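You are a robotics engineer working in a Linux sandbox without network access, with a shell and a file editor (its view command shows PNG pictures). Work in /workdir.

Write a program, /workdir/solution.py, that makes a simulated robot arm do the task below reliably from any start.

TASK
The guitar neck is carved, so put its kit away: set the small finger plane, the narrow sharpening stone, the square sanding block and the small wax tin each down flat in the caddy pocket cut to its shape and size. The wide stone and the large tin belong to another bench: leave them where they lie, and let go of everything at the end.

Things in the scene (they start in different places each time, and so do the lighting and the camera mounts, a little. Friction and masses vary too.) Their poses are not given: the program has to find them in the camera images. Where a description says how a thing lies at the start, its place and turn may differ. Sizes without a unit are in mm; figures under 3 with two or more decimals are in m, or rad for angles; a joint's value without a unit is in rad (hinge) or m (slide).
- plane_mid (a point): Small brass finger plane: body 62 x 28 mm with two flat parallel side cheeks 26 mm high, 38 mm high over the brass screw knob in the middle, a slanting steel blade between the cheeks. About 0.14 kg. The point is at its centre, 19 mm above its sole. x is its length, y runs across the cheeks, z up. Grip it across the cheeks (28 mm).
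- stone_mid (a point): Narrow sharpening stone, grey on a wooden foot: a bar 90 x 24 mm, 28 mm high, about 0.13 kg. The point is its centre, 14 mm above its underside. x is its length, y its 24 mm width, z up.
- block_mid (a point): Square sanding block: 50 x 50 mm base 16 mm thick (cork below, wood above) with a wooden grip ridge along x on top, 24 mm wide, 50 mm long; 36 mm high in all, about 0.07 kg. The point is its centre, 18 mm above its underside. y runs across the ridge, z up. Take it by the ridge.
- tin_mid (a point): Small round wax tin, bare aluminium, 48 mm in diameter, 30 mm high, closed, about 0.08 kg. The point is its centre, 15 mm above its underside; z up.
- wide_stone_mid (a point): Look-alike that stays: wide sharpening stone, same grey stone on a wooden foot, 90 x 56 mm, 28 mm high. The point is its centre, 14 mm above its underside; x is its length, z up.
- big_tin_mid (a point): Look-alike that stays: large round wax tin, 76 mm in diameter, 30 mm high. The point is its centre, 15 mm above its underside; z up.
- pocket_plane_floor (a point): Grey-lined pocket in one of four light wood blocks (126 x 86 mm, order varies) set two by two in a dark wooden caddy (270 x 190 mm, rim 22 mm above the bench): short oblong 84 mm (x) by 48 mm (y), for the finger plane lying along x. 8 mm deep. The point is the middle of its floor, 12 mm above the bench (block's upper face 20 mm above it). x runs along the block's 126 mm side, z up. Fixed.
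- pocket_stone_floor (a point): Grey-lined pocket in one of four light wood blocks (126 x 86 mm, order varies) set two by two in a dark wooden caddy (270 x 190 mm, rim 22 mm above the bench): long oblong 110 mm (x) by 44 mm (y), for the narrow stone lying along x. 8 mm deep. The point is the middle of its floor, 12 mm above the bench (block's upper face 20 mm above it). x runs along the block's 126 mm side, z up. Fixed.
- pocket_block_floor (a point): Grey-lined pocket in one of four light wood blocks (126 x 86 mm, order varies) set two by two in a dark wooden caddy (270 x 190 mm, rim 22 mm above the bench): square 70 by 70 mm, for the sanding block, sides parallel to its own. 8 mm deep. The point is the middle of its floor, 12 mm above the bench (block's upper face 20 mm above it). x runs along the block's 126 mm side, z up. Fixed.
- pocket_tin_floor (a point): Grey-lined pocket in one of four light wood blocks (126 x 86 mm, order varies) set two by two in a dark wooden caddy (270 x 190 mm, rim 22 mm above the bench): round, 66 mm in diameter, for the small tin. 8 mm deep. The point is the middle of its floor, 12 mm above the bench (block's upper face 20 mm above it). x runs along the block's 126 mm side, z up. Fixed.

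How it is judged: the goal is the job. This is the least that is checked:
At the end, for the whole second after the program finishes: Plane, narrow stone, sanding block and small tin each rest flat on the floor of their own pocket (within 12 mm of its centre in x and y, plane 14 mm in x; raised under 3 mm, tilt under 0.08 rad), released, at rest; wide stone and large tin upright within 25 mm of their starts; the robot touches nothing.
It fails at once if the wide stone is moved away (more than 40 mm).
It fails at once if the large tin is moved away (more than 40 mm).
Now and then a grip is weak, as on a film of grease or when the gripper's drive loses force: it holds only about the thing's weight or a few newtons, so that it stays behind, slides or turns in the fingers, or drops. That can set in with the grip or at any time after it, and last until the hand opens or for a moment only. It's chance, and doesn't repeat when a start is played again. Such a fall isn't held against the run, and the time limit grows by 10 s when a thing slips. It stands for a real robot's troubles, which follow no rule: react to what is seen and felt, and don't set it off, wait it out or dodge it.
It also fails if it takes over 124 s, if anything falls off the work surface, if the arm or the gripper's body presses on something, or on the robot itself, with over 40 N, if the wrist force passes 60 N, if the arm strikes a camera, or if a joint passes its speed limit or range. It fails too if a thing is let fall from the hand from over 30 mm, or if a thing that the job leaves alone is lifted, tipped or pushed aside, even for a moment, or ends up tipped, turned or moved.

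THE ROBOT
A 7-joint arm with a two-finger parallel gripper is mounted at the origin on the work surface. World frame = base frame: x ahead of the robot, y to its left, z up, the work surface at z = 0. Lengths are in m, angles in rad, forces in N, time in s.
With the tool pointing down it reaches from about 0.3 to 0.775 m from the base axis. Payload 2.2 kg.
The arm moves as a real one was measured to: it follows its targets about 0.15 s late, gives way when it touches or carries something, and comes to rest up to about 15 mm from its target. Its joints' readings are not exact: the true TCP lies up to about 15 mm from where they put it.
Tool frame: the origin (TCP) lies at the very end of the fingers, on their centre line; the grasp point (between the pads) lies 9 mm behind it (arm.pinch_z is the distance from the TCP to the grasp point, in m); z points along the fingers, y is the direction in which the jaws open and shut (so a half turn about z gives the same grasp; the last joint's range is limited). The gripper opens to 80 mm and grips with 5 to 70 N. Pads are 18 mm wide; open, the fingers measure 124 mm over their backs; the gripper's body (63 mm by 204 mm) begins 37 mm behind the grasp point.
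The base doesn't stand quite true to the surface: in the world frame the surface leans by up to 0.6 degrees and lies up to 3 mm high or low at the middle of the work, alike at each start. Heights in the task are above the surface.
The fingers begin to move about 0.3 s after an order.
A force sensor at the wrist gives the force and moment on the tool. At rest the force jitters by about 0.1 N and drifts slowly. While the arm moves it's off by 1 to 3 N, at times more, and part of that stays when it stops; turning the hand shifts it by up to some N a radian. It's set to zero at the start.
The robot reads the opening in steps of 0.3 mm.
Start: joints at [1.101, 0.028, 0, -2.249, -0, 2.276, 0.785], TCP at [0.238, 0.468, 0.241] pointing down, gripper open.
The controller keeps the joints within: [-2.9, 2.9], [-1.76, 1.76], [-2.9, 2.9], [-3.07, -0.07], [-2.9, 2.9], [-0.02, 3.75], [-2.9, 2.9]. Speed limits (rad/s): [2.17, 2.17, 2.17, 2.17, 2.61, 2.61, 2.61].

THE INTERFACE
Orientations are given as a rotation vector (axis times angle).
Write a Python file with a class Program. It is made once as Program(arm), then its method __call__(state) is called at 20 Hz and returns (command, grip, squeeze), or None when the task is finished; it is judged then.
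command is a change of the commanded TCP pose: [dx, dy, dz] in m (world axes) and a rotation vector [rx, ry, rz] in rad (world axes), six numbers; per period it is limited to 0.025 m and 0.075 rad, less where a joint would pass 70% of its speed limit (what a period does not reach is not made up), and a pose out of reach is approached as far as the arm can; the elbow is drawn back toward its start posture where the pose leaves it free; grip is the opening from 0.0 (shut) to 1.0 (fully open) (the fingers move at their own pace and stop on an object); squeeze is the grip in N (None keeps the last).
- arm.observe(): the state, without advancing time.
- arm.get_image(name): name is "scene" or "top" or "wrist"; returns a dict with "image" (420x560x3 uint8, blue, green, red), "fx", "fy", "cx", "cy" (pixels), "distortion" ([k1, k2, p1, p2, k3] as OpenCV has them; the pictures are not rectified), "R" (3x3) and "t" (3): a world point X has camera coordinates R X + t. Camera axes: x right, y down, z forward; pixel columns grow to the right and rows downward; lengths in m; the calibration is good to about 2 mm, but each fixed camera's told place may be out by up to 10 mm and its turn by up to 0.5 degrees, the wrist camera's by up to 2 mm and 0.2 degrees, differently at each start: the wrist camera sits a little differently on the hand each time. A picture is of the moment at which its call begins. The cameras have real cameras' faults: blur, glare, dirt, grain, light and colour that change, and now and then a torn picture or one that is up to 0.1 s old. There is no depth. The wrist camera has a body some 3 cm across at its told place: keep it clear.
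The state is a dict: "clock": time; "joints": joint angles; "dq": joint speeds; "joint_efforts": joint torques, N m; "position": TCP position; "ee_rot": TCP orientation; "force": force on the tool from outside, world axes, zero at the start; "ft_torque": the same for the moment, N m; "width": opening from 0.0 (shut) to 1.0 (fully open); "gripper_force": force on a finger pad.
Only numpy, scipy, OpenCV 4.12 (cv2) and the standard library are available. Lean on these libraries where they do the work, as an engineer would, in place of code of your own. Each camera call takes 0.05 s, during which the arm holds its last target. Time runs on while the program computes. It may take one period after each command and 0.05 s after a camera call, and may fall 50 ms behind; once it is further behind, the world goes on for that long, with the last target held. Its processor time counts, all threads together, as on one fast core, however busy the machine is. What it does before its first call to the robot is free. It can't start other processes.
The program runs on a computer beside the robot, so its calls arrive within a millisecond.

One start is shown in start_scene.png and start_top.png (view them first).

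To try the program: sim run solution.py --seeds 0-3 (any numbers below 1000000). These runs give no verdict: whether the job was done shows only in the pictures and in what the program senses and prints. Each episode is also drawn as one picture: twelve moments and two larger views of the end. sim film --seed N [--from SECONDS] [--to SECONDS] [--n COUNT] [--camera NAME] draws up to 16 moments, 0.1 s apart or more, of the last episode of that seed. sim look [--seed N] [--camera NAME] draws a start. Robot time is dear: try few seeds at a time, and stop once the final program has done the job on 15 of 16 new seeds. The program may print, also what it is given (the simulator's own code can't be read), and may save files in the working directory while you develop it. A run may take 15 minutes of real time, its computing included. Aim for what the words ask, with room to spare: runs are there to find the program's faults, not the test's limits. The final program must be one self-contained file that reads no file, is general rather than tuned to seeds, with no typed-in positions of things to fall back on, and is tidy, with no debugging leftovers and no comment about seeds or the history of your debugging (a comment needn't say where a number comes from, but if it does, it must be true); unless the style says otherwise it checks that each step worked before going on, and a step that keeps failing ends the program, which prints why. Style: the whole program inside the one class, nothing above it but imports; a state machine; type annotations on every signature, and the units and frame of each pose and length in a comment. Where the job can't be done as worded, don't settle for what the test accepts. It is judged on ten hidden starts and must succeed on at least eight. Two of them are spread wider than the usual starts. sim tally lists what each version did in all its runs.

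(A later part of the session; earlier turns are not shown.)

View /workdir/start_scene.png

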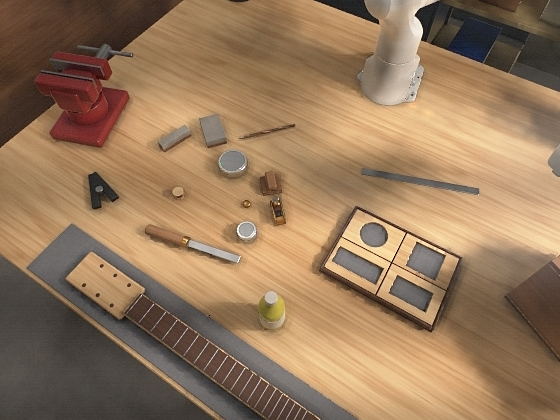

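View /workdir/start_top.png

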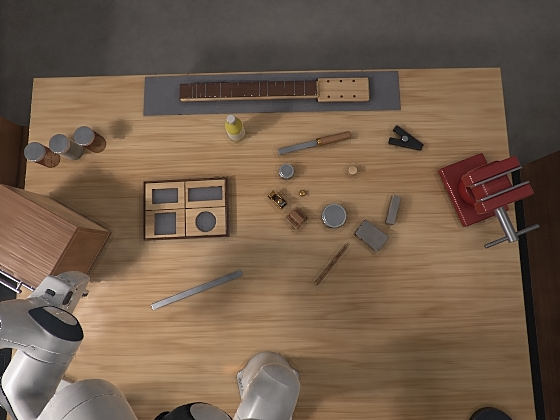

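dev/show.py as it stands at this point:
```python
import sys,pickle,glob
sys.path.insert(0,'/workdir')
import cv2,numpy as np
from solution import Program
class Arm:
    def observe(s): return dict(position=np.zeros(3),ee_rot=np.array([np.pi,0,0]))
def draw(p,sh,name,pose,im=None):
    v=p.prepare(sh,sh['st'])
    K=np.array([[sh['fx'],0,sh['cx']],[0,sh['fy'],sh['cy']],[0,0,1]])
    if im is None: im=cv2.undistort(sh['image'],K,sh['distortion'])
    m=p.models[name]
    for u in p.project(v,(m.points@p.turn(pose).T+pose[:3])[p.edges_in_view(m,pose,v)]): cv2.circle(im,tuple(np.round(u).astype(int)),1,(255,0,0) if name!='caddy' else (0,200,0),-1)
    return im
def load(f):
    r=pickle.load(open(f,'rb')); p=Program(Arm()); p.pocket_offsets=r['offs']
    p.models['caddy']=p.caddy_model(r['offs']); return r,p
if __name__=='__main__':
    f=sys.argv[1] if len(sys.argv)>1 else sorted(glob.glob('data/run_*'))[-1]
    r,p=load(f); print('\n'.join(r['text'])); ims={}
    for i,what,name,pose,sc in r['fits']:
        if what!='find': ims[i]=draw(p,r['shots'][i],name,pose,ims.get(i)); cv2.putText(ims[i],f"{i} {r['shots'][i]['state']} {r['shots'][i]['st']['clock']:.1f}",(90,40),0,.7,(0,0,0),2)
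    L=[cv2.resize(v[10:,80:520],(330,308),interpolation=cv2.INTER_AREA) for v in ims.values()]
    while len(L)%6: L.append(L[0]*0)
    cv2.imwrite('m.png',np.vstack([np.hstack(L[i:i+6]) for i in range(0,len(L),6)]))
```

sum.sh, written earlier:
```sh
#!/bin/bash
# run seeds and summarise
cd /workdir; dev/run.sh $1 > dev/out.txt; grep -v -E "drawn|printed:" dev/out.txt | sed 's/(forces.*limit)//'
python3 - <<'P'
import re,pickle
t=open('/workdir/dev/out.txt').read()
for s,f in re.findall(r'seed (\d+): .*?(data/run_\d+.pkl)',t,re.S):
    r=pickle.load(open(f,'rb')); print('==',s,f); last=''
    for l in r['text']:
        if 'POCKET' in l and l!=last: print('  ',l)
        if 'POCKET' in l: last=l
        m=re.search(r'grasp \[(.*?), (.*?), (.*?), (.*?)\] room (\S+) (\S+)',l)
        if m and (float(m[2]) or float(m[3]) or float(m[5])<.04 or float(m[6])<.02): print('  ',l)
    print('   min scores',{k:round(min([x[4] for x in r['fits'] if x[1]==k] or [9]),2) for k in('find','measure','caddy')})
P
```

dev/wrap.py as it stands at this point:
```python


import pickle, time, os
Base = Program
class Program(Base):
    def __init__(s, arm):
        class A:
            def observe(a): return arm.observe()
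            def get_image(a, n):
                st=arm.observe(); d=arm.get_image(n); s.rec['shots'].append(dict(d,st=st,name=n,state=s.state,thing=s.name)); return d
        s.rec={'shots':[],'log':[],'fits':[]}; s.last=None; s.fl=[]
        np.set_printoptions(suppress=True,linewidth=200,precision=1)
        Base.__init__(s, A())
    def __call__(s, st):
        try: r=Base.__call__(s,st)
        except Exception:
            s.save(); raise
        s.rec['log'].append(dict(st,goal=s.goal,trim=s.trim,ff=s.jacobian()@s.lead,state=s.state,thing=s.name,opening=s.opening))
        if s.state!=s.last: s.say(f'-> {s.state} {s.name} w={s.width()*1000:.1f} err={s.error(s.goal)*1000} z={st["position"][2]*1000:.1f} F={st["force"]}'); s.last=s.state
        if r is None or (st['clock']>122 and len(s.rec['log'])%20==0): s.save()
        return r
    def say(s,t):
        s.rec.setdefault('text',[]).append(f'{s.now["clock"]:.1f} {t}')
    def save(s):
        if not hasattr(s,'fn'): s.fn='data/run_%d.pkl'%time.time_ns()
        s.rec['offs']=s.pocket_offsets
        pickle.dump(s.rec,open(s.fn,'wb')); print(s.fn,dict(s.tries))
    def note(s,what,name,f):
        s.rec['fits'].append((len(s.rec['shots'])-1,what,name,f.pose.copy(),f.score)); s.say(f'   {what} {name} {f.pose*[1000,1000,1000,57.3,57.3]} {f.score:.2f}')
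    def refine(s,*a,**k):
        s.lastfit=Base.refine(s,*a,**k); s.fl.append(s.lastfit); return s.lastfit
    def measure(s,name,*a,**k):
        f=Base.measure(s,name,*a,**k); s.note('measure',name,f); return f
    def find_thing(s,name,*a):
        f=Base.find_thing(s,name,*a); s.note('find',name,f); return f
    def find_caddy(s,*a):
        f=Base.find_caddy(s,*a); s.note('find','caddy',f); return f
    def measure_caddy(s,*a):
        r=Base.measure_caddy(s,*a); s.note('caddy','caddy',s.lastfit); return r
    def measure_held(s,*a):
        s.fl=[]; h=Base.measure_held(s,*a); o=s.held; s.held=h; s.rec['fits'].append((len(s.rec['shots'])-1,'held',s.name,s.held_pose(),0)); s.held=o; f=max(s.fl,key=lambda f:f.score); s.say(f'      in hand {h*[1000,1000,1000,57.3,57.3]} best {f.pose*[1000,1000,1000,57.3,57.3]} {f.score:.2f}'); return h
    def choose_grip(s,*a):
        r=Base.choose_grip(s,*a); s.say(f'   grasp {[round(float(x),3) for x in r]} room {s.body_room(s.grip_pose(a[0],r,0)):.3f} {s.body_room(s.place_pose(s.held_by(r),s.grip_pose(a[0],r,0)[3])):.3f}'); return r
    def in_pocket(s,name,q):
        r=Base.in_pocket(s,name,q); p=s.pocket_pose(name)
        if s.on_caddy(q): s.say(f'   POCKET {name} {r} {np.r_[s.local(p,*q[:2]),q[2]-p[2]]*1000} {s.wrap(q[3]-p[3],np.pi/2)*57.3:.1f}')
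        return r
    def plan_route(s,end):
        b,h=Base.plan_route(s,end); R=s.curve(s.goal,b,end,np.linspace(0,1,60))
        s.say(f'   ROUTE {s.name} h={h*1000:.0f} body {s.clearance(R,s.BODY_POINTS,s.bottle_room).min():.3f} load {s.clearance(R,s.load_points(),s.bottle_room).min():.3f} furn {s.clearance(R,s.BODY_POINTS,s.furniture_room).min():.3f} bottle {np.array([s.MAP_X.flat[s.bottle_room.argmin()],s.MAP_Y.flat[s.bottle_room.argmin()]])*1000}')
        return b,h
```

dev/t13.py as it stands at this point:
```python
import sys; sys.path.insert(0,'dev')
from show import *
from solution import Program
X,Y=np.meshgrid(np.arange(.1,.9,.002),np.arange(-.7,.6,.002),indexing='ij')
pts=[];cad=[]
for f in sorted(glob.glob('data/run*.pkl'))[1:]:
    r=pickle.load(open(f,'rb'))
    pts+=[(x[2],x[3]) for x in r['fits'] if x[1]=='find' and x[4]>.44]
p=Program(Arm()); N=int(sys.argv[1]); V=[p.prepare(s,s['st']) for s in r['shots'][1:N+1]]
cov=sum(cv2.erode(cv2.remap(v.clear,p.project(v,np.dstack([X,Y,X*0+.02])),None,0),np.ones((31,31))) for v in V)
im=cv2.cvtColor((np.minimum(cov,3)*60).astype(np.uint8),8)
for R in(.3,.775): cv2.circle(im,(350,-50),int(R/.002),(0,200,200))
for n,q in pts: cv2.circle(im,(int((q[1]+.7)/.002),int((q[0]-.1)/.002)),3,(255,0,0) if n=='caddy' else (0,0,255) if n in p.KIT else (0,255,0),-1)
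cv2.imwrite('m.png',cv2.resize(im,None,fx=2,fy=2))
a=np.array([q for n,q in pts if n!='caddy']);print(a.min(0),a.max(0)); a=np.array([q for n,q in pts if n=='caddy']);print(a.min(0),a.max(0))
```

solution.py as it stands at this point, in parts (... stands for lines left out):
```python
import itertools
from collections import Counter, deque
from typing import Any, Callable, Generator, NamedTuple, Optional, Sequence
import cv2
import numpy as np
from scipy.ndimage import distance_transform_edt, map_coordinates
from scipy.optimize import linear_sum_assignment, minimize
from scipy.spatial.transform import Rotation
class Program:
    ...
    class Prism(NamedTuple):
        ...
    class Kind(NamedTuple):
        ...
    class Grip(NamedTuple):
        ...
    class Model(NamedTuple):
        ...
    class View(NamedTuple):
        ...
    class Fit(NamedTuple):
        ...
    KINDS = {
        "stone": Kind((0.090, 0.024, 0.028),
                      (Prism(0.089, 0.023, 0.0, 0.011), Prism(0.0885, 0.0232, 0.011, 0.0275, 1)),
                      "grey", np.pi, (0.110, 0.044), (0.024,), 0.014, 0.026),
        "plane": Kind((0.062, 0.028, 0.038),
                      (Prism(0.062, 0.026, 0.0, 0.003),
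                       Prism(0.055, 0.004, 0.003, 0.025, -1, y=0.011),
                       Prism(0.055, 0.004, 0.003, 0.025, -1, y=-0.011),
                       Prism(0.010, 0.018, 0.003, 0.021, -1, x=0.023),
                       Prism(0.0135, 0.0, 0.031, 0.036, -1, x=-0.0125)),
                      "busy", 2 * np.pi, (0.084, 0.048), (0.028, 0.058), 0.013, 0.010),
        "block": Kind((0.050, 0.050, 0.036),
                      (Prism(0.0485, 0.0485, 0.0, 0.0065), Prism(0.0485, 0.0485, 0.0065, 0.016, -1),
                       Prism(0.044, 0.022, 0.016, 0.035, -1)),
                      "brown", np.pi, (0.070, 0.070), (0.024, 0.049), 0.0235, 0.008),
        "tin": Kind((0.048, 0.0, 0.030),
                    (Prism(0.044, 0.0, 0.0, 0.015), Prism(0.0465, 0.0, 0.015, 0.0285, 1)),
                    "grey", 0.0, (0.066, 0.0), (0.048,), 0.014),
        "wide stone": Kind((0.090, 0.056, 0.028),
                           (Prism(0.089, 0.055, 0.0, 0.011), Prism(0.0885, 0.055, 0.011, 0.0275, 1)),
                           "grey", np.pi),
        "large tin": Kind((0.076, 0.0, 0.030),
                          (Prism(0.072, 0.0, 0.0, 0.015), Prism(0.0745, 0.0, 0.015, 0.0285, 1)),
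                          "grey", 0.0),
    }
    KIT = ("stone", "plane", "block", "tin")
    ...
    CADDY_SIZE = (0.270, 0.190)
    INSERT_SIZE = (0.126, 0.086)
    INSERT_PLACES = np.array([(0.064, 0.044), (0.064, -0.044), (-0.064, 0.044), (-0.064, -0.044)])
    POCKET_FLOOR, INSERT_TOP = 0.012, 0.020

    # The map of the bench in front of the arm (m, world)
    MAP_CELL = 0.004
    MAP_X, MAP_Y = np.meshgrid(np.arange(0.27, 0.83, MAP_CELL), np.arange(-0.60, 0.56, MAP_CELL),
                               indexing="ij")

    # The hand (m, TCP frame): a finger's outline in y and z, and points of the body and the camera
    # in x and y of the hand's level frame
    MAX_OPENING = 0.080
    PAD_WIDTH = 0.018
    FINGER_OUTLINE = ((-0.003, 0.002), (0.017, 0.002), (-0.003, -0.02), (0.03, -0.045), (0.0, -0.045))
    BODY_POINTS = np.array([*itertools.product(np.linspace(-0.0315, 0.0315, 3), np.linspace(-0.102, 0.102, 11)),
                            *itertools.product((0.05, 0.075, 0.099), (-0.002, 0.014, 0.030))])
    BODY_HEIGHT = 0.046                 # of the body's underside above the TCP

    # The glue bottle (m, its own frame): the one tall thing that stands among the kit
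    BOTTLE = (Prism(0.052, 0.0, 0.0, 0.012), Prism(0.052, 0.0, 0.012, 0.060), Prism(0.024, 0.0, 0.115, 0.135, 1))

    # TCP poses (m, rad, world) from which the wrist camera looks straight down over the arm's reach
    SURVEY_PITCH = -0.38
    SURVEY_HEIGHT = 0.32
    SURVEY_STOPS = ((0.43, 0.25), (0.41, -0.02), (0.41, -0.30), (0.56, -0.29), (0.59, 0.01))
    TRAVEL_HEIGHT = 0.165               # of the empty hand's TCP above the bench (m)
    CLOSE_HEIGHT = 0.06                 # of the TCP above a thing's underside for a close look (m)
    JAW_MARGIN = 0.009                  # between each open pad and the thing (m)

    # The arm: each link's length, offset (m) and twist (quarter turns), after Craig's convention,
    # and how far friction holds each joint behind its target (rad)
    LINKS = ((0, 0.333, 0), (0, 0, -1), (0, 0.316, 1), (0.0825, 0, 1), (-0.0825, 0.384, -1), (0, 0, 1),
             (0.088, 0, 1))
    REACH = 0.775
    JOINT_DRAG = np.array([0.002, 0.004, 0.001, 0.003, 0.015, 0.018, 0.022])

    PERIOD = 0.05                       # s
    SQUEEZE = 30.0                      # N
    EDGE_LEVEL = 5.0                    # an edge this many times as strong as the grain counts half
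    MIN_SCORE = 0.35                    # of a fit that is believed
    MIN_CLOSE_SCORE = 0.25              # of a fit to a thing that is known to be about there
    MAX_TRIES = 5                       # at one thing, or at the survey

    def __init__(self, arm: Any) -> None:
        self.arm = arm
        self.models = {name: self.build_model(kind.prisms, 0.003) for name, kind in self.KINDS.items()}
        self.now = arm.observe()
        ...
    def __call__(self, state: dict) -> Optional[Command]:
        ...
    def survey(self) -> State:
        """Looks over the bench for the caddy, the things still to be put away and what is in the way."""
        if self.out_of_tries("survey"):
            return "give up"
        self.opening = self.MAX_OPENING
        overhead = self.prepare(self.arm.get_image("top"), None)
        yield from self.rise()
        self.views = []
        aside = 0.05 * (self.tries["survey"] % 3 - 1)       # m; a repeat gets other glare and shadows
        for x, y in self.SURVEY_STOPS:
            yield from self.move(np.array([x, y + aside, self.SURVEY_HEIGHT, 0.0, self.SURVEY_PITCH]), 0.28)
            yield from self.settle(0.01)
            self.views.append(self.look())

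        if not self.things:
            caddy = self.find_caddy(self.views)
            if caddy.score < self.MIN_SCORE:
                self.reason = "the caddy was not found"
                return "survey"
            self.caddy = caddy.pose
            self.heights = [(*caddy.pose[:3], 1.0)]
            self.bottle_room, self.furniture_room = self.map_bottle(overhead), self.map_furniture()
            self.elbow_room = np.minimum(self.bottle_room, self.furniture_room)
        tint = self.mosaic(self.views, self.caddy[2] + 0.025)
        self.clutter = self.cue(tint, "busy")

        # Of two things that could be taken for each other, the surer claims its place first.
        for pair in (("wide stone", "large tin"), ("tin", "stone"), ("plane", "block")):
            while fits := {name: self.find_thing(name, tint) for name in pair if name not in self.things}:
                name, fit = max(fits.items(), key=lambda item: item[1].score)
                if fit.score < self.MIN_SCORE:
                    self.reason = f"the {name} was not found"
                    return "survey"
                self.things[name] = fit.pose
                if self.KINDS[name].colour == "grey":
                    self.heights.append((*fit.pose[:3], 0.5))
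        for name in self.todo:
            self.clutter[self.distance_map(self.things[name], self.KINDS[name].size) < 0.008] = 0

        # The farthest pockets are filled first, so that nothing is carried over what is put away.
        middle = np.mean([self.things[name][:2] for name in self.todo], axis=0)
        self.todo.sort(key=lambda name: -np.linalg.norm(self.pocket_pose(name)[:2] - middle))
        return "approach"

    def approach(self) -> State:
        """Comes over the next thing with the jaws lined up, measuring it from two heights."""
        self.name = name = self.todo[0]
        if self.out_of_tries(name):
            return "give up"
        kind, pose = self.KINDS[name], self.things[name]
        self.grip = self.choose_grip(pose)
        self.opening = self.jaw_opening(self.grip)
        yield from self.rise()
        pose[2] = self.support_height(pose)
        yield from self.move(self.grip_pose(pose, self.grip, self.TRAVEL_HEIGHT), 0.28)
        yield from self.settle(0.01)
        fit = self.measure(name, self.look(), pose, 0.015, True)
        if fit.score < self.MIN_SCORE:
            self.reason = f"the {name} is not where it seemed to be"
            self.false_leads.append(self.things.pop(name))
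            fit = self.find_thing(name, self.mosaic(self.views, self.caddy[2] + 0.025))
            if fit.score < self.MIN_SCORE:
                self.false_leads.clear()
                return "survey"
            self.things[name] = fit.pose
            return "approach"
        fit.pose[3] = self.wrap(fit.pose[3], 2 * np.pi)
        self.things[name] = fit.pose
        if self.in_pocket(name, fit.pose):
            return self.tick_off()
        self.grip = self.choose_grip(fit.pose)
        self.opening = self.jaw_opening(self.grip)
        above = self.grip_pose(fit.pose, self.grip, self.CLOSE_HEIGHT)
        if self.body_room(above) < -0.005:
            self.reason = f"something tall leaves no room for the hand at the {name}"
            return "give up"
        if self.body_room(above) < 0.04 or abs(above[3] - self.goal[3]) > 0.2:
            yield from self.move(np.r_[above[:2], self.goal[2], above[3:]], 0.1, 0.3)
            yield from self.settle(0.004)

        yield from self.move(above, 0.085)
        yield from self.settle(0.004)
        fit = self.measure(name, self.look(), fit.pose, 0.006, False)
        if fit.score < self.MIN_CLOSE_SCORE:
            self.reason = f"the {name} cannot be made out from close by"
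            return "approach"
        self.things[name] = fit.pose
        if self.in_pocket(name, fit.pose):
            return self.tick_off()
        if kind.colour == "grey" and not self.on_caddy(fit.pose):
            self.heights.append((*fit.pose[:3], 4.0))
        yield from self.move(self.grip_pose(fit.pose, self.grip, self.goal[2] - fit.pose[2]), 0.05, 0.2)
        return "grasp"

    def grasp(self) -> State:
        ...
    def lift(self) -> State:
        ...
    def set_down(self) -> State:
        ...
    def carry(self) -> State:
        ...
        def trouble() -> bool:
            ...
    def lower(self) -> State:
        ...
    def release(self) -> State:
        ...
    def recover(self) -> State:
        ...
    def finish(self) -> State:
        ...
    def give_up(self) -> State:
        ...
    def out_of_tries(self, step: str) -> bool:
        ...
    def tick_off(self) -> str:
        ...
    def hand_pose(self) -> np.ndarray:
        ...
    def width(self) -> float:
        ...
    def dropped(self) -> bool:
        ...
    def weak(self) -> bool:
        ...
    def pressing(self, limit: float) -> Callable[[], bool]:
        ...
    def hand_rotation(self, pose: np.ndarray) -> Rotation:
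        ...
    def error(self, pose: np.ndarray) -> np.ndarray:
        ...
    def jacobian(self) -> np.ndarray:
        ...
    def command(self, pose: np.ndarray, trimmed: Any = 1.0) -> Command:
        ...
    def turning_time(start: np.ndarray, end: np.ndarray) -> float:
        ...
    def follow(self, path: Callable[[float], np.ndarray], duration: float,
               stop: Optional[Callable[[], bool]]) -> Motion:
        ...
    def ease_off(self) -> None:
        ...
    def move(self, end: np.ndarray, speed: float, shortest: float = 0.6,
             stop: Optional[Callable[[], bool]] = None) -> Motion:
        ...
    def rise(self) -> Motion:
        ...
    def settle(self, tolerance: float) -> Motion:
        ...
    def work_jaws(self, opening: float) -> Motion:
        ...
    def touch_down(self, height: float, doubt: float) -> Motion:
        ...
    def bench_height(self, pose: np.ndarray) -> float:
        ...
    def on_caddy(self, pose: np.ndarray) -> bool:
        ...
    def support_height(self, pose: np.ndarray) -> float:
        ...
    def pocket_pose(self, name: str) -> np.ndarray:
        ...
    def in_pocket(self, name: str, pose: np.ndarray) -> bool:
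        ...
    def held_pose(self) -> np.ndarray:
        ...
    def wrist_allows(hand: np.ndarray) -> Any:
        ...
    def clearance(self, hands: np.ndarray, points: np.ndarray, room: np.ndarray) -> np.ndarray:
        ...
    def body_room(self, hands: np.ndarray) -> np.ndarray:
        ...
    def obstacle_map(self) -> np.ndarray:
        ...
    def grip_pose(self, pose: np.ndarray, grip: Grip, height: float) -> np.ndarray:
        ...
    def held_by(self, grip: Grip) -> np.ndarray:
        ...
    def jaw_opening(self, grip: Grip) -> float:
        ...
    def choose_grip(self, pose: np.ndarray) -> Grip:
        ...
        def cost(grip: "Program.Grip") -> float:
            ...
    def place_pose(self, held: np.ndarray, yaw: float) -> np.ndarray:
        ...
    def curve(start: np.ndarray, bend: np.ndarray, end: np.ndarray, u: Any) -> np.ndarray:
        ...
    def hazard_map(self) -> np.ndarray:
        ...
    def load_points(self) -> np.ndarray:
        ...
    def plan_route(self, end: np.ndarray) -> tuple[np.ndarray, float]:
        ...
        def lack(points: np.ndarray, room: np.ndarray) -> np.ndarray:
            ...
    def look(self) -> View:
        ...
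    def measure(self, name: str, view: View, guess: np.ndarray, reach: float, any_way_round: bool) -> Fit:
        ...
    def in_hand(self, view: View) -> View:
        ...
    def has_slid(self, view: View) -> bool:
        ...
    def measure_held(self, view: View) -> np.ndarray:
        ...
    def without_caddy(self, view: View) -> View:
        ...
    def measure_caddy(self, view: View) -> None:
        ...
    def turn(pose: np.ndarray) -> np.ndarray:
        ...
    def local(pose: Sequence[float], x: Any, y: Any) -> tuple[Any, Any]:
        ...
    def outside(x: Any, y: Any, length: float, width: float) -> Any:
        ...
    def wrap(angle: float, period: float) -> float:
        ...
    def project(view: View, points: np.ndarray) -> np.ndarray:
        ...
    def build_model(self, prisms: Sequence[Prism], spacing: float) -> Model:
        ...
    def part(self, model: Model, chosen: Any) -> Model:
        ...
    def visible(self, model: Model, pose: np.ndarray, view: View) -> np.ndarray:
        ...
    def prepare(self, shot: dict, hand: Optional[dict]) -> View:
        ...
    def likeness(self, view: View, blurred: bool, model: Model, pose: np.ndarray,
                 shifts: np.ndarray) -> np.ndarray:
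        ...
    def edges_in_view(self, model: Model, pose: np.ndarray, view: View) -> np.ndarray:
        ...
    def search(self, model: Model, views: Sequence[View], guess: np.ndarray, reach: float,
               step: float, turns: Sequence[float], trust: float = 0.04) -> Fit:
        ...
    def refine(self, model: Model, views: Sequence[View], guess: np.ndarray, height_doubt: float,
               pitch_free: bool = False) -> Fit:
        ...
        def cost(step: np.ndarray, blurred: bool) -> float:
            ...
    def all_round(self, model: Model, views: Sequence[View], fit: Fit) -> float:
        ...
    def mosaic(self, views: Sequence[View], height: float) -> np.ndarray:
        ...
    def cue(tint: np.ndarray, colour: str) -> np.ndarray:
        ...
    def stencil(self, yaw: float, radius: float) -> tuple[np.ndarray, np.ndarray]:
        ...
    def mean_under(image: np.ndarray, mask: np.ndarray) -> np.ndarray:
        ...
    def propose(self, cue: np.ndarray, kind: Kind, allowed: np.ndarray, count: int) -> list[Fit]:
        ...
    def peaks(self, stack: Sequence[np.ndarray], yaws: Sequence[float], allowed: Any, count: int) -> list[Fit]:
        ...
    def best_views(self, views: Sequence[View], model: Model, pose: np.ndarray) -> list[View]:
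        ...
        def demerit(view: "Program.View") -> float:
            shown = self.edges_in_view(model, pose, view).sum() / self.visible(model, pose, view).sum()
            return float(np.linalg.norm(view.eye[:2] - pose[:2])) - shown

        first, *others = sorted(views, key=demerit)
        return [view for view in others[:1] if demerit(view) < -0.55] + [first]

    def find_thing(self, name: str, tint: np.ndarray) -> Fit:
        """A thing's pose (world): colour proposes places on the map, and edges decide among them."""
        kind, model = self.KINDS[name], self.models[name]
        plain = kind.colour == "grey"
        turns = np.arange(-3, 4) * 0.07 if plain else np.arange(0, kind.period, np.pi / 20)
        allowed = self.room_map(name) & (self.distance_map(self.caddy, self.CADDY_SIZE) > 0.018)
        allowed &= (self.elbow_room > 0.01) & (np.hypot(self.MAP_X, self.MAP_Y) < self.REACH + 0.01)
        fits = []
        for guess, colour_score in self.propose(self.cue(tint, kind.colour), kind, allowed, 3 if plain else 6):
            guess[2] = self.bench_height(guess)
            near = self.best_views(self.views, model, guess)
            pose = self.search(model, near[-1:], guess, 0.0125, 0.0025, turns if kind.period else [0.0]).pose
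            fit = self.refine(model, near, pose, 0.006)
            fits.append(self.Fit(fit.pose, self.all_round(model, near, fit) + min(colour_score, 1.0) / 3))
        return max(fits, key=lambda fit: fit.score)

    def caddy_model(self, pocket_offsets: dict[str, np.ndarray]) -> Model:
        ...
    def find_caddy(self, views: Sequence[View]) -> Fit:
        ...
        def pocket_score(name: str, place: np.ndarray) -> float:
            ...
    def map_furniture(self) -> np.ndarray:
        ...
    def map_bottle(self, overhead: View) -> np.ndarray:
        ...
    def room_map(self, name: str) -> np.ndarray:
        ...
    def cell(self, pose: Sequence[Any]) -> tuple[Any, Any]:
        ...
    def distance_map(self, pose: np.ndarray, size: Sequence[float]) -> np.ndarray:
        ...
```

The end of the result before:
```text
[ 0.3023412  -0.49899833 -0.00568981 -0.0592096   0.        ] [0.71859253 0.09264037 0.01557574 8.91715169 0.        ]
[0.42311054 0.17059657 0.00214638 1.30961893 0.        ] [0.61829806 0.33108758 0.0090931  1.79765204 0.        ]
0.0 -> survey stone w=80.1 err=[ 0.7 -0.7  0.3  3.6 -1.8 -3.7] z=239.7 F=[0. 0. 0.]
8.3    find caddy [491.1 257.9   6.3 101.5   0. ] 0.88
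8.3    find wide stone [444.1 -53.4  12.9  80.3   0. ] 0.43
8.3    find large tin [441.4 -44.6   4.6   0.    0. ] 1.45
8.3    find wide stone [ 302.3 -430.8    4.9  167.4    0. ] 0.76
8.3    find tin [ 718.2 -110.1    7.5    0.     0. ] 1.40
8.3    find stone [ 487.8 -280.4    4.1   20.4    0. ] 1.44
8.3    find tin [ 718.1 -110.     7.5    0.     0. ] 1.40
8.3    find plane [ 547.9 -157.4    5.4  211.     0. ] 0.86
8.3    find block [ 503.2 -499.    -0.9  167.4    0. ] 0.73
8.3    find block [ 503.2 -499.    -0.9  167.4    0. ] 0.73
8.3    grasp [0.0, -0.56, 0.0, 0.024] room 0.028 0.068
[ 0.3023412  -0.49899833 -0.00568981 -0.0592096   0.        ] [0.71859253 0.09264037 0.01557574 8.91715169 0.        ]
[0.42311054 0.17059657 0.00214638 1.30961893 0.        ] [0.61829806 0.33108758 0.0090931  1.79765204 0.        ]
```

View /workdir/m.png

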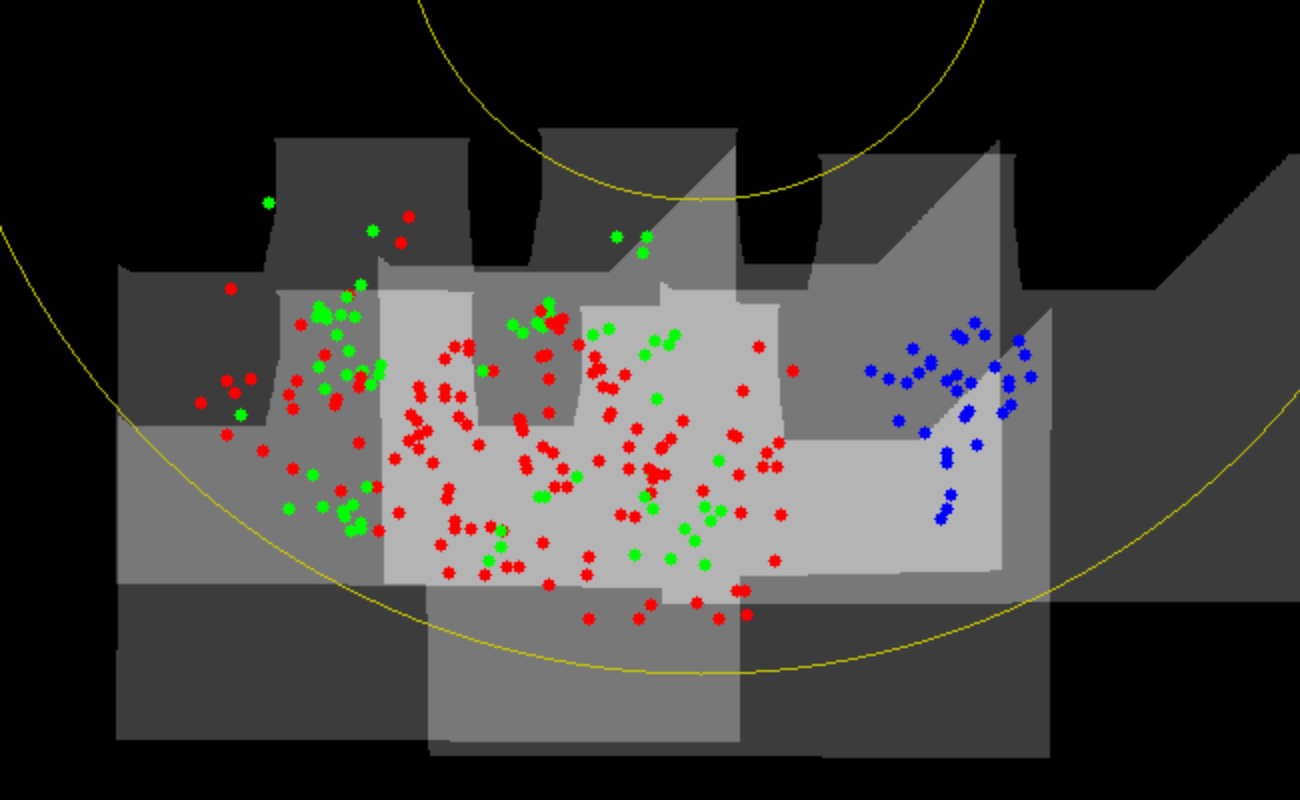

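```bash
cd /workdir && python3 - <<'E'
exec(open('dev/ed.py').read())
rep("((0.43, 0.25), (0.41, -0.02), (0.41, -0.30), (0.56, -0.29), (0.59, 0.01))","((0.43, 0.25), (0.39, -0.02), (0.27, -0.32), (0.41, -0.30), (0.56, -0.29), (0.59, 0.01))")
rep("np.arange(0.27, 0.83, MAP_CELL)","np.arange(0.21, 0.83, MAP_CELL)")
between('''
        # Of two things that could be taken''','''        for name in self.todo:
            self.clutter''','''        for alike in (("wide stone", "large tin", "tin", "stone"), ("plane", "block")):
            for name, fit in self.find_things([name for name in alike if name not in self.things], tint).items():
                if fit.score < self.MIN_LEAD_SCORE and name in self.KIT:
                    self.reason = f"the {name} was not found"
                    return "survey"
                self.things[name] = fit.pose
                if self.KINDS[name].colour == "grey" and fit.score > 2 * self.MIN_SCORE:
                    self.heights.append((*fit.pose[:3], 0.5))
''')
rep('''            fit = self.find_thing(name, self.mosaic(self.views, self.caddy[2] + 0.025))
            if fit.score < self.MIN_SCORE:
''','''            fit = self.find_things([name], self.mosaic(self.views, self.caddy[2] + 0.025))[name]
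            if fit.score < self.MIN_LEAD_SCORE:
''')
rep('''    MIN_CLOSE_SCORE = 0.25 ''','''    MIN_LEAD_SCORE = 0.25               # of a fit in the survey that is worth a closer look
    MIN_CLOSE_SCORE = 0.25 ''')
rep('''    def find_thing(self, name: str, tint: np.ndarray) -> Fit:
        """A thing's pose (world): colour proposes places on the map, and edges decide among them."""''','''    def find_things(self, names: Sequence[str], tint: np.ndarray) -> dict[str, Fit]:
        """The poses (world) that suit some things best all told, with no two in one place."""
        def merit(fits: Sequence["Program.Fit"]) -> float:
            clashes = sum(np.linalg.norm(a.pose[:2] - b.pose[:2]) < 0.04 for a, b in itertools.combinations(fits, 2))
            return sum(fit.score for fit in fits) - 10 * clashes

        return dict(zip(names, max(itertools.product(*(self.leads(name, tint) for name in names)), key=merit)))

    def leads(self, name: str, tint: np.ndarray) -> list[Fit]:
        """Poses (world) that a thing may have: colour proposes places on the map, and edges score them."""''')
rep('''/ 3))
        return max(fits, key=lambda fit: fit.score)
''','''/ 3))
        return fits
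''')
rep("allowed, 3 if plain else 6)","allowed, 4 if plain else 6)")
rep('''            clashes = sum(np.linalg.norm(a.pose[:2] - b.pose[:2]) < 0.04 for a, b in itertools.combinations(fits, 2))
''','''            clashes = sum(np.hypot(*(a.pose - b.pose)[:2]) < 0.04 for a, b in itertools.combinations(fits, 2))
''')
save()
s=open('dev/wrap.py').read()
s=s.replace('''    def find_thing(s,name,*a):
        f=Base.find_thing(s,name,*a); s.note('find',name,f); return f''','''    def find_things(s,*a):
        d=Base.find_things(s,*a)
        for n,f in d.items(): s.note('find',n,f)
        return d''')
open('dev/wrap.py','w').write(s)
E
cat > dev/t14.py <<'E'
import sys,time; sys.path.insert(0,'dev')
from show import *
from solution import Program
for f in sorted(glob.glob('data/run*.pkl'))[1:][int(sys.argv[1])::3]:
    r=pickle.load(open(f,'rb')); p=Program(Arm()); t=time.process_time()
    top,sh=r['shots'][0],[s for s in r['shots'][1:7] if s['state']=='survey' and s['name']=='wrist']
    p.views=[p.prepare(s,s['st']) for s in sh]; c=p.find_caddy(p.views); p.caddy=c.pose; p.heights=[(*c.pose[:3],1)]
    p.elbow_room=np.minimum(p.map_bottle(p.prepare(top,None)),p.map_furniture()); tint=p.mosaic(p.views,c.pose[2]+.025); o=[]
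    for g in (("wide stone", "large tin", "tin", "stone"), ("plane", "block")):
        for n,q in p.find_things(g,tint).items():
            p.things[n]=q.pose; old=max((x for x in r['fits'][:10] if x[1]=='find' and x[2]==n),key=lambda x:x[4],default=None)
            o.append(f"{n[:2]} {q.score:.2f}"+('' if old is not None and np.hypot(*(old[3]-q.pose)[:2])<.01 else ' DIFF'))
    print(f[-10:],' '.join(o),round(time.process_time()-t,1))
E
export OMP_NUM_THREADS=1 OPENBLAS_NUM_THREADS=1; for i in 0 1 2; do python3 dev/t14.py $i > dev/o$i.txt & done; wait; cat dev/o[012].txt; dev/sum.sh 400,515; python3 dev/t13.py 6
```

View /workdir/m.png

```text
850263.pkl wi 1.54 la 1.56 ti 1.51 st 1.40 pl 0.83 bl 0.92 2.1
293025.pkl wi 1.31 la 1.55 ti 1.54 st 1.28 pl 0.69 bl 0.55 2.1
556583.pkl wi 1.41 la 1.53 ti 1.37 st 1.19 pl 0.73 bl 0.57 2.5
187217.pkl wi 1.20 la 1.66 ti 1.58 st 1.38 pl 0.81 bl 0.38 2.9
575648.pkl wi 1.46 la 1.52 ti 1.55 st 1.42 pl 0.77 bl 0.81 3.0
039777.pkl wi 1.35 la 1.52 ti 1.60 st 1.32 pl 0.78 bl 0.82 2.4
681521.pkl wi 1.40 la 1.34 ti 1.68 st 1.38 pl 0.94 DIFF bl 0.67 DIFF 2.8
508069.pkl wi 1.29 la 1.52 ti 1.33 st 1.10 pl 0.71 bl 0.55 2.7
071555.pkl wi 1.42 la 1.63 ti 1.53 st 1.45 pl 0.78 bl 0.49 2.7
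961092.pkl wi 1.46 la 1.51 ti 1.59 st 1.38 pl 0.65 bl 0.36 2.2
447293.pkl wi 1.44 la 1.47 ti 1.55 st 1.29 pl 0.77 bl 0.86 2.2
620818.pkl wi 1.19 la 1.40 ti 1.56 st 1.12 pl 0.74 bl 0.74 2.1
656914.pkl wi 1.41 DIFF la 1.53 DIFF ti 1.33 DIFF st 1.18 DIFF pl 0.82 DIFF bl 0.62 DIFF 2.2
364765.pkl wi 1.41 la 1.58 ti 1.83 st 1.36 pl 0.74 bl 0.79 2.2
541807.pkl wi 1.37 la 1.59 ti 1.51 st 1.31 pl 0.78 bl 0.61 2.7
784778.pkl wi 1.36 la 1.65 ti 1.70 st 1.50 pl 0.77 bl 0.65 2.7
245469.pkl wi 1.40 la 1.59 ti 1.47 st 1.30 pl 0.88 bl 0.84 3.5
729298.pkl wi 1.40 la 1.59 ti 1.47 st 1.30 pl 0.88 bl 0.84 2.7
331889.pkl wi 1.47 la 1.47 ti 1.44 st 1.43 pl 0.61 bl 0.52 2.8
375215.pkl wi 1.41 la 1.68 ti 1.66 st 1.42 pl 0.78 bl 0.45 2.7
777119.pkl wi 1.05 la 1.25 ti 1.42 st 1.20 pl 0.57 bl 0.50 2.2
403637.pkl wi 1.40 la 1.63 ti 1.56 st 1.49 pl 0.77 bl 0.45 2.2
510611.pkl wi 1.44 la 1.63 ti 1.65 st 1.57 pl 0.71 bl 0.86 2.2
833456.pkl wi 1.51 la 1.69 ti 1.53 st 1.53 pl 0.54 bl 0.73 2.1
049501.pkl wi 1.26 la 1.62 ti 1.76 st 1.41 pl 0.63 bl 0.92 2.1
455076.pkl wi 1.34 la 1.51 ti 1.45 st 1.41 pl 0.78 bl 0.91 2.1
727503.pkl wi 1.39 la 1.55 ti 1.62 st 1.32 pl 0.72 bl 0.71 2.2
445722.pkl wi 1.39 la 1.63 ti 1.58 st 1.51 pl 0.67 bl 0.92 3.5
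663266.pkl wi 1.44 la 1.60 ti 1.52 st 1.53 pl 0.62 bl 0.90 3.4
144944.pkl wi 1.20 la 1.53 ti 1.43 st 1.48 pl 0.73 bl 0.80 2.6
211722.pkl wi 1.42 la 1.48 ti 1.41 st 1.48 pl 0.90 bl 0.93 2.3
730384.pkl wi 1.35 la 1.54 ti 1.63 st 1.33 pl 0.71 bl 0.65 2.4
820830.pkl wi 1.19 la 1.66 ti 1.59 st 1.54 pl 0.87 bl 0.83 2.3
691616.pkl wi 1.47 la 1.49 ti 1.52 st 1.50 pl 0.67 bl 0.55 2.2
908066.pkl wi 0.92 la 1.45 ti 1.40 st 1.44 pl 0.86 bl 0.73 2.2
seed 400: ran (80.17 s, 2.17 s of it while the program computed)
  peaks : {'wrist_N': 5.15, 'joint_speed': 0.59}
    the kit is put away
    data/run_1799224537827556313.pkl {'survey': 1, 'tin': 1, 'block': 1, 'stone': 1, 'plane': 1}
seed 515: ran (97.74 s, 2.44 s of it while the program computed)
  peaks : {'wrist_N': 4.59, 'joint_speed': 0.5}
    the kit is put away
    data/run_1799224553683837193.pkl {'survey': 1, 'block': 2, 'plane': 1, 'tin': 1, 'stone': 1}
2 run
== 400 data/run_1799224537827556313.pkl
   19.0    ROUTE tin h=68 body 0.231 load 0.282 furn 0.071 bottle [786.  88.]
   28.9    POCKET tin True [-3.6 -0.4 -0.8] 44.6
   37.1    ROUTE block h=87 body 0.196 load 0.270 furn 0.070 bottle [786.  88.]
   47.3    POCKET block True [-0.7 -2.4  1.5] -0.3
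   55.3    ROUTE stone h=66 body 0.232 load 0.301 furn 0.179 bottle [786.  88.]
   64.1    POCKET stone True [ 0.2 -1.9 -0.1] -0.6
   71.1    ROUTE plane h=66 body 0.131 load 0.195 furn 0.186 bottle [786.  88.]
   78.7    POCKET plane True [ 1.2 -1.9  0.6] 0.2
   min scores {'find': 0.66, 'measure': 0.56, 'caddy': 0.76}
== 515 data/run_1799224553683837193.pkl
   9.8    grasp [-3.142, -0.28, 0.004, 0.024] room 0.018 0.066
   14.4    grasp [0.0, -0.56, 0.004, 0.024] room 0.029 0.064
   23.0    grasp [0.0, -0.42, 0.004, 0.024] room 0.029 0.064
   25.6    grasp [0.0, -0.42, 0.0, 0.024] room 0.031 0.068
   31.7    ROUTE block h=84 body 0.086 load 0.129 furn 0.030 bottle [766.  84.]
   43.4    POCKET block True [0.9 0.1 0.2] -1.9
   52.0    ROUTE plane h=83 body 0.091 load 0.156 furn 0.088 bottle [766.  84.]
   61.9    POCKET plane True [ 0.  -1.9 -0.5] -1.2
   69.7    ROUTE tin h=69 body 0.030 load 0.105 furn 0.188 bottle [766.  84.]
   78.7    POCKET tin True [-4.   2.9 -1. ] 0.9
   86.4    ROUTE stone h=74 body 0.095 load 0.162 furn 0.197 bottle [766.  84.]
   96.3    POCKET stone True [-0.5 -2.9  0.1] -0.4
   min scores {'find': 0.67, 'measure': 0.59, 'caddy': 0.49}
[ 0.29946873 -0.49899833 -0.00568981 -0.0592096   0.        ] [0.71859253 0.09264037 0.01557574 8.91715169 0.        ]
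[0.42311054 0.17059657 0.00214638 1.30961893 0.        ] [0.61829806 0.33108758 0.0090931  1.79765204 0.        ]
```

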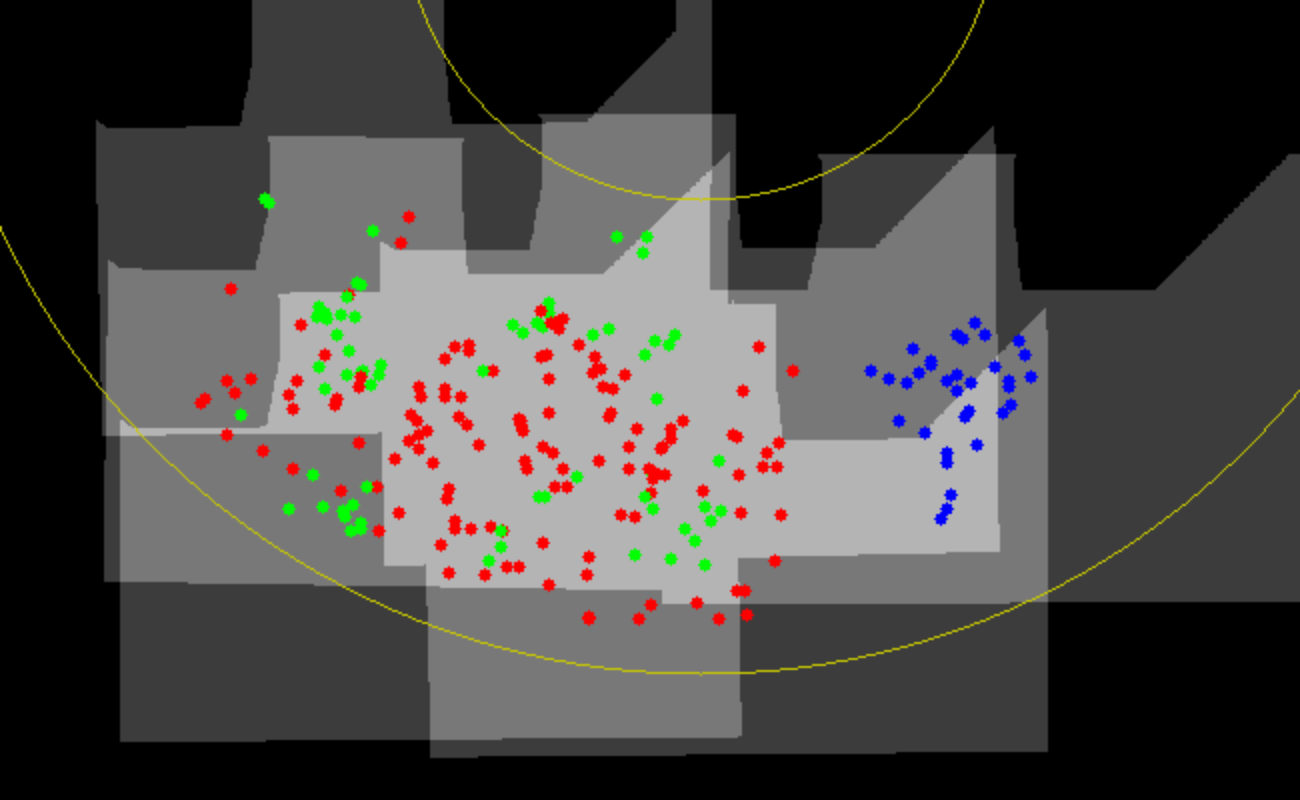

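```bash
cd /workdir && python3 dev/show.py data/run_1799224553683837193.pkl | sed -n 9,32p | cut -c1-140; sim film --seed 515 --from 16 --to 33 --n 16 --camera wrist | awk '{print $NF}' | xargs -I{} cp {} m.png; python3 - <<'E'
import pickle
r=pickle.load(open('/workdir/data/run_1799224553683837193.pkl','rb'))
for l in r['log']:
    if 20<l['clock']<23.2 or 29<l['clock']<31: print(f"{l['clock']:.2f} {l['state']} w={l['width']*80:.1f} gf={l['gripper_force']:.0f}",l['force'].round(1),end=' | ')
E
```

View /workdir/m.png

```text
9.8    grasp [-3.142, -0.28, 0.004, 0.024] room 0.018 0.066
9.8 -> approach block w=80.1 err=[  2.3  -1.6  -3.1  -8.8 -11.3 -15.3] z=322.8 F=[-0.1  0.3 -0.3]
14.4    measure block [ 504.4 -501.3    4.2  167.2    0. ] 0.67
14.4    grasp [0.0, -0.56, 0.004, 0.024] room 0.029 0.064
19.6    measure block [ 497.2 -493.     3.7  166.8    0. ] 0.59
19.9 -> grasp block w=60.7 err=[-9.3  8.1 -1.2 -3.  -5.1 13. ] z=65.2 F=[0.  0.3 0.1]
23.0    grasp [0.0, -0.42, 0.004, 0.024] room 0.029 0.064
23.0 -> approach block w=60.7 err=[ 1.6 -1.6 -0.9 -0.8 -1.5  5.6] z=28.4 F=[ 0.1  0.1 -0.1]
25.6    measure block [ 495.  -493.4    3.6  164.     0. ] 0.65
25.6    grasp [0.0, -0.42, 0.0, 0.024] room 0.031 0.068
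28.3    measure block [ 495.8 -491.3    3.1  164.3    0. ] 0.68
28.6 -> grasp block w=54.1 err=[-2.1  4.1 -1.3  7.8 10.4 11.3] z=64.7 F=[-0.  -0.2  0.1]
30.6 -> lift block w=30.5 err=[-0.4  0.3 -1.4  7.6  7.   8.4] z=28.3 F=[ 0.1  0.  -0.4]
31.7    ROUTE block h=84 body 0.086 load 0.129 furn 0.030 bottle [766.  84.]
31.7 -> carry block w=30.5 err=[-2.5  2.3  0.8  5.2  2.9  7.9] z=56.5 F=[ 0.1 -0.  -0.8]
37.9 -> lower block w=30.5 err=[  5.7   1.3  -1.7   3.   -2.8 -13.6] z=86.1 F=[ 0.1  0.5 -0.7]
38.3    caddy caddy [482.  261.4   7.6 101.7   0. ] 0.63
40.7 -> release block w=30.5 err=[-1.6 -1.4  0.   3.9  1.7 11.5] z=45.4 F=[-0.9 -0.4  2.7]
43.4    caddy caddy [482.5 259.5   7.3 101.6   0. ] 0.74
43.4    POCKET block True [0.9 0.1 0.2] -1.9
43.4    measure block [512.5 331.9  19.5 189.7   0. ] 0.64
43.4    POCKET block True [0.9 0.1 0.2] -1.9
43.4    grasp [-3.142, 0.0, 0.0, 0.028] room 0.194 0.089
43.4 -> approach plane w=48.7 err=[  3.1   2.   -2.8  -3.2  -1.7 -10.4] z=175.4 F=[ 0.3  0.4 -0.3]
20.04 grasp w=60.7 gf=0 [ 0.1  0.1 -0. ] | 20.09 grasp w=60.7 gf=0 [ 0.4 -0.2 -0.1] | 20.14 grasp w=60.7 gf=0 [ 0.4 -0.1  0.5] | 20.19 grasp w=60.7 gf=0 [0.6 0.  0.5] | 20.24 grasp w=60.7 gf=0 [ 0.1 -0.1  0.2] | 20.29 grasp w=60.7 gf=0 [ 0.  -0.1 -0.1] | 20.34 grasp w=60.7 gf=0 [ 0.2  0.2 -0.1] | 20.39 grasp w=60.7 gf=0 [-0.1  0.3 -0.6] | 20.44 grasp w=60.7 gf=0 [-0.   0.5 -0.5] | 20.49 grasp w=60.7 gf=0 [ 0.1  0.6 -0.4] | 20.54 grasp w=60.7 gf=0 [-0.2  0.2 -0.1] | 20.59 grasp w=60.7 gf=0 [-0.   0.3 -0.1] | 20.64 grasp w=60.7 gf=0 [0.1 0.2 0.2] | 20.69 grasp w=60.7 gf=0 [ 0.1  0.6 -0.2] | 20.74 grasp w=60.7 gf=0 [0.1 0.4 0. ] | 20.79 grasp w=60.7 gf=0 [0.3 0.4 0.3] | 20.84 grasp w=60.7 gf=0 [0.1 0.4 0.2] | 20.89 grasp w=60.7 gf=0 [ 0.2 -0.  -0.1] | 20.94 grasp w=60.7 gf=0 [-0.2  0.3 -0.3] | 20.99 grasp w=60.7 gf=0 [-0.2  0.5 -0.2] | 21.04 grasp w=60.7 gf=0 [-0.1  0.3 -0.2] | 21.09 grasp w=60.7 gf=0 [ 0.   0.3 -0.5] | 21.14 grasp w=60.7 gf=0 [ 0.1  0.2 -0.2] | 21.19 grasp w=60.7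 gf=0 [0.1 0.1 0.2] | 21.24 grasp w=60.7 gf=0 [ 0.2  0.3 -0. ] | 21.29 grasp w=60.7 gf=0 [ 0.2  0.  -0.1] | 21.34 grasp w=60.7 gf=0 [ 0.1  0.2 -0.1] | 21.39 grasp w=60.7 gf=0 [ 0.   0.1 -0.2] | 21.44 grasp w=60.7 gf=0 [ 0.1  0.2 -0.2] | 21.49 grasp w=60.7 gf=0 [0.1 0.2 0. ] | 21.54 grasp w=60.7 gf=0 [0.1 0.2 0. ] | 21.59 grasp w=60.7 gf=0 [ 0.3  0.2 -0.1] | 21.64 grasp w=60.7 gf=0 [ 0.1  0.1 -0.1] | 21.69 grasp w=60.7 gf=0 [0.1 0.2 0.1] | 21.74 grasp w=58.8 gf=0 [0.2 0.2 0.1] | 21.79 grasp w=54.7 gf=0 [0.1 0.3 0. ] | 21.84 grasp w=50.2 gf=0 [0.2 0.1 0.1] | 21.89 grasp w=45.2 gf=0 [ 0.1  0.2 -0. ] | 21.94 grasp w=40.4 gf=0 [-0.2 -0.   0.2] | 21.99 grasp w=35.3 gf=0 [-0.1 -0.   0. ] | 22.04 grasp w=32.1 gf=26 [ 0.2  0.2 -0.1] | 22.09 grasp w=32.1 gf=26 [ 0.1  0.2 -0.1] | 22.14 grasp w=32.1 gf=26 [0.  0.3 0.1] | 22.19 grasp w=32.1 gf=26 [-0.1  0.3  0.3] | 22.24 grasp w=32.1 gf=26 [-0.1  0.4  0.5] | 22.29 grasp w=32.1 gf=26 [-0.3  0.4  0.5] | 22.34 grasp w=32.1 gf=26 [-0.2  0.4  0.5] | 22.39 grasp w=32.1 gf=26 [-0.2  0.4  0.5] | 22.44 grasp w=32.1 gf=26 [-0.2  0.4  0.6] | 22.49 grasp w=32.1 gf=26 [-0.2  0.5  0.6] | 22.54 grasp w=34.3 gf=0 [ 0.3  0.1 -0. ] | 22.59 grasp w=38.2 gf=0 [ 0.2  0.2 -0.2] | 22.64 grasp w=42.9 gf=0 [ 0.2  0.2 -0. ] | 22.69 grasp w=47.7 gf=0 [ 0.2  0.2 -0.1] | 22.74 grasp w=52.8 gf=0 [0.3 0.2 0. ] | 22.79 grasp w=57.6 gf=0 [ 0.2  0.2 -0. ] | 22.84 grasp w=59.8 gf=0 [ 0.2  0.1 -0. ] | 22.89 grasp w=60.4 gf=0 [ 0.1  0.2 -0. ] | 22.94 grasp w=60.7 gf=0 [ 0.2  0.2 -0. ] | 22.99 grasp w=60.7 gf=0 [ 0.1  0.2 -0. ] | 23.04 approach w=60.7 gf=0 [ 0.1  0.1 -0.1] | 23.09 approach w=60.7 gf=0 [ 0.1  0.1 -0.1] | 23.14 approach w=60.7 gf=0 [0.1 0.2 0. ] | 23.19 approach w=60.7 gf=0 [-0.   0.1 -0.1] | 29.04 grasp w=54.1 gf=0 [-0.1  0.1  0. ] | 29.09 grasp w=54.1 gf=0 [-0.4 -0.1  0.4] | 29.14 grasp w=54.1 gf=0 [0.1 0.2 0.2] | 29.19 grasp w=54.1 gf=0 [ 0.1  0.3 -0.2] | 29.24 grasp w=54.1 gf=0 [ 0.2  0.3 -0.4] | 29.29 grasp w=54.1 gf=0 [ 0.2  0.3 -0.6] | 29.34 grasp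 w=54.1 gf=0 [ 0.4 -0.   0.1] | 29.39 grasp w=54.1 gf=0 [0.  0.2 0.7] | 29.44 grasp w=54.1 gf=0 [ 0.6 -0.1  0.3] | 29.49 grasp w=54.1 gf=0 [ 0.6 -0.2 -0.1] | 29.54 grasp w=54.1 gf=0 [ 0.3 -0.1  0. ] | 29.59 grasp w=54.1 gf=0 [ 0.6  0.2 -0.2] | 29.64 grasp w=54.1 gf=0 [ 0.1  0.2 -0.1] | 29.69 grasp w=54.1 gf=0 [ 0.3  0.4 -0.3] | 29.74 grasp w=54.1 gf=0 [ 0.2  0.4 -0.4] | 29.79 grasp w=54.1 gf=0 [-0.1  0.3 -0.4] | 29.84 grasp w=54.1 gf=0 [ 0.1  0.3 -0.2] | 29.89 grasp w=54.1 gf=0 [ 0.1  0.2 -0.1] | 29.94 grasp w=54.1 gf=0 [ 0.2  0.2 -0. ] | 29.99 grasp w=54.1 gf=0 [0.3 0.1 0.1] | 30.04 grasp w=54.1 gf=0 [ 0.2  0.1 -0.1] | 30.09 grasp w=54.1 gf=0 [ 0.2  0.3 -0.1] | 30.14 grasp w=54.1 gf=0 [ 0.1  0.2 -0. ] | 30.19 grasp w=54.1 gf=0 [ 0.1  0.2 -0.2] | 30.24 grasp w=51.8 gf=0 [ 0.1  0.2 -0.2] | 30.29 grasp w=48.0 gf=0 [ 0.1  0.1 -0.2] | 30.34 grasp w=43.2 gf=0 [ 0.2  0.1 -0.2] | 30.39 grasp w=38.5 gf=0 [ 0.1  0.1 -0.2] | 30.44 grasp w=33.4 gf=0 [-0.2  0.1 -0.4] | 30.49 grasp w=30.5 gf=26 [ 0.3  0.  -0.3] | 30.54 grasp w=30.5 gf=26 [ 0.1  0.1 -0.4] | 30.59 grasp w=30.5 gf=26 [ 0.2  0.1 -0.4] | 30.64 lift w=30.5 gf=26 [ 0.1  0.  -0.4] | 30.74 lift w=30.5 gf=26 [ 0.2  0.  -0.4] | 30.79 lift w=30.5 gf=26 [ 0.1  0.1 -0.3] | 30.84 lift w=30.5 gf=26 [ 0.   0.1 -0.4] | 30.89 lift w=30.5 gf=26 [ 0.1  0.1 -0.9] | 30.94 lift w=30.5 gf=26 [ 0.1  0.2 -1. ] | 30.99 lift w=30.5 gf=26 [-0.   0.3 -1.2] |
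```

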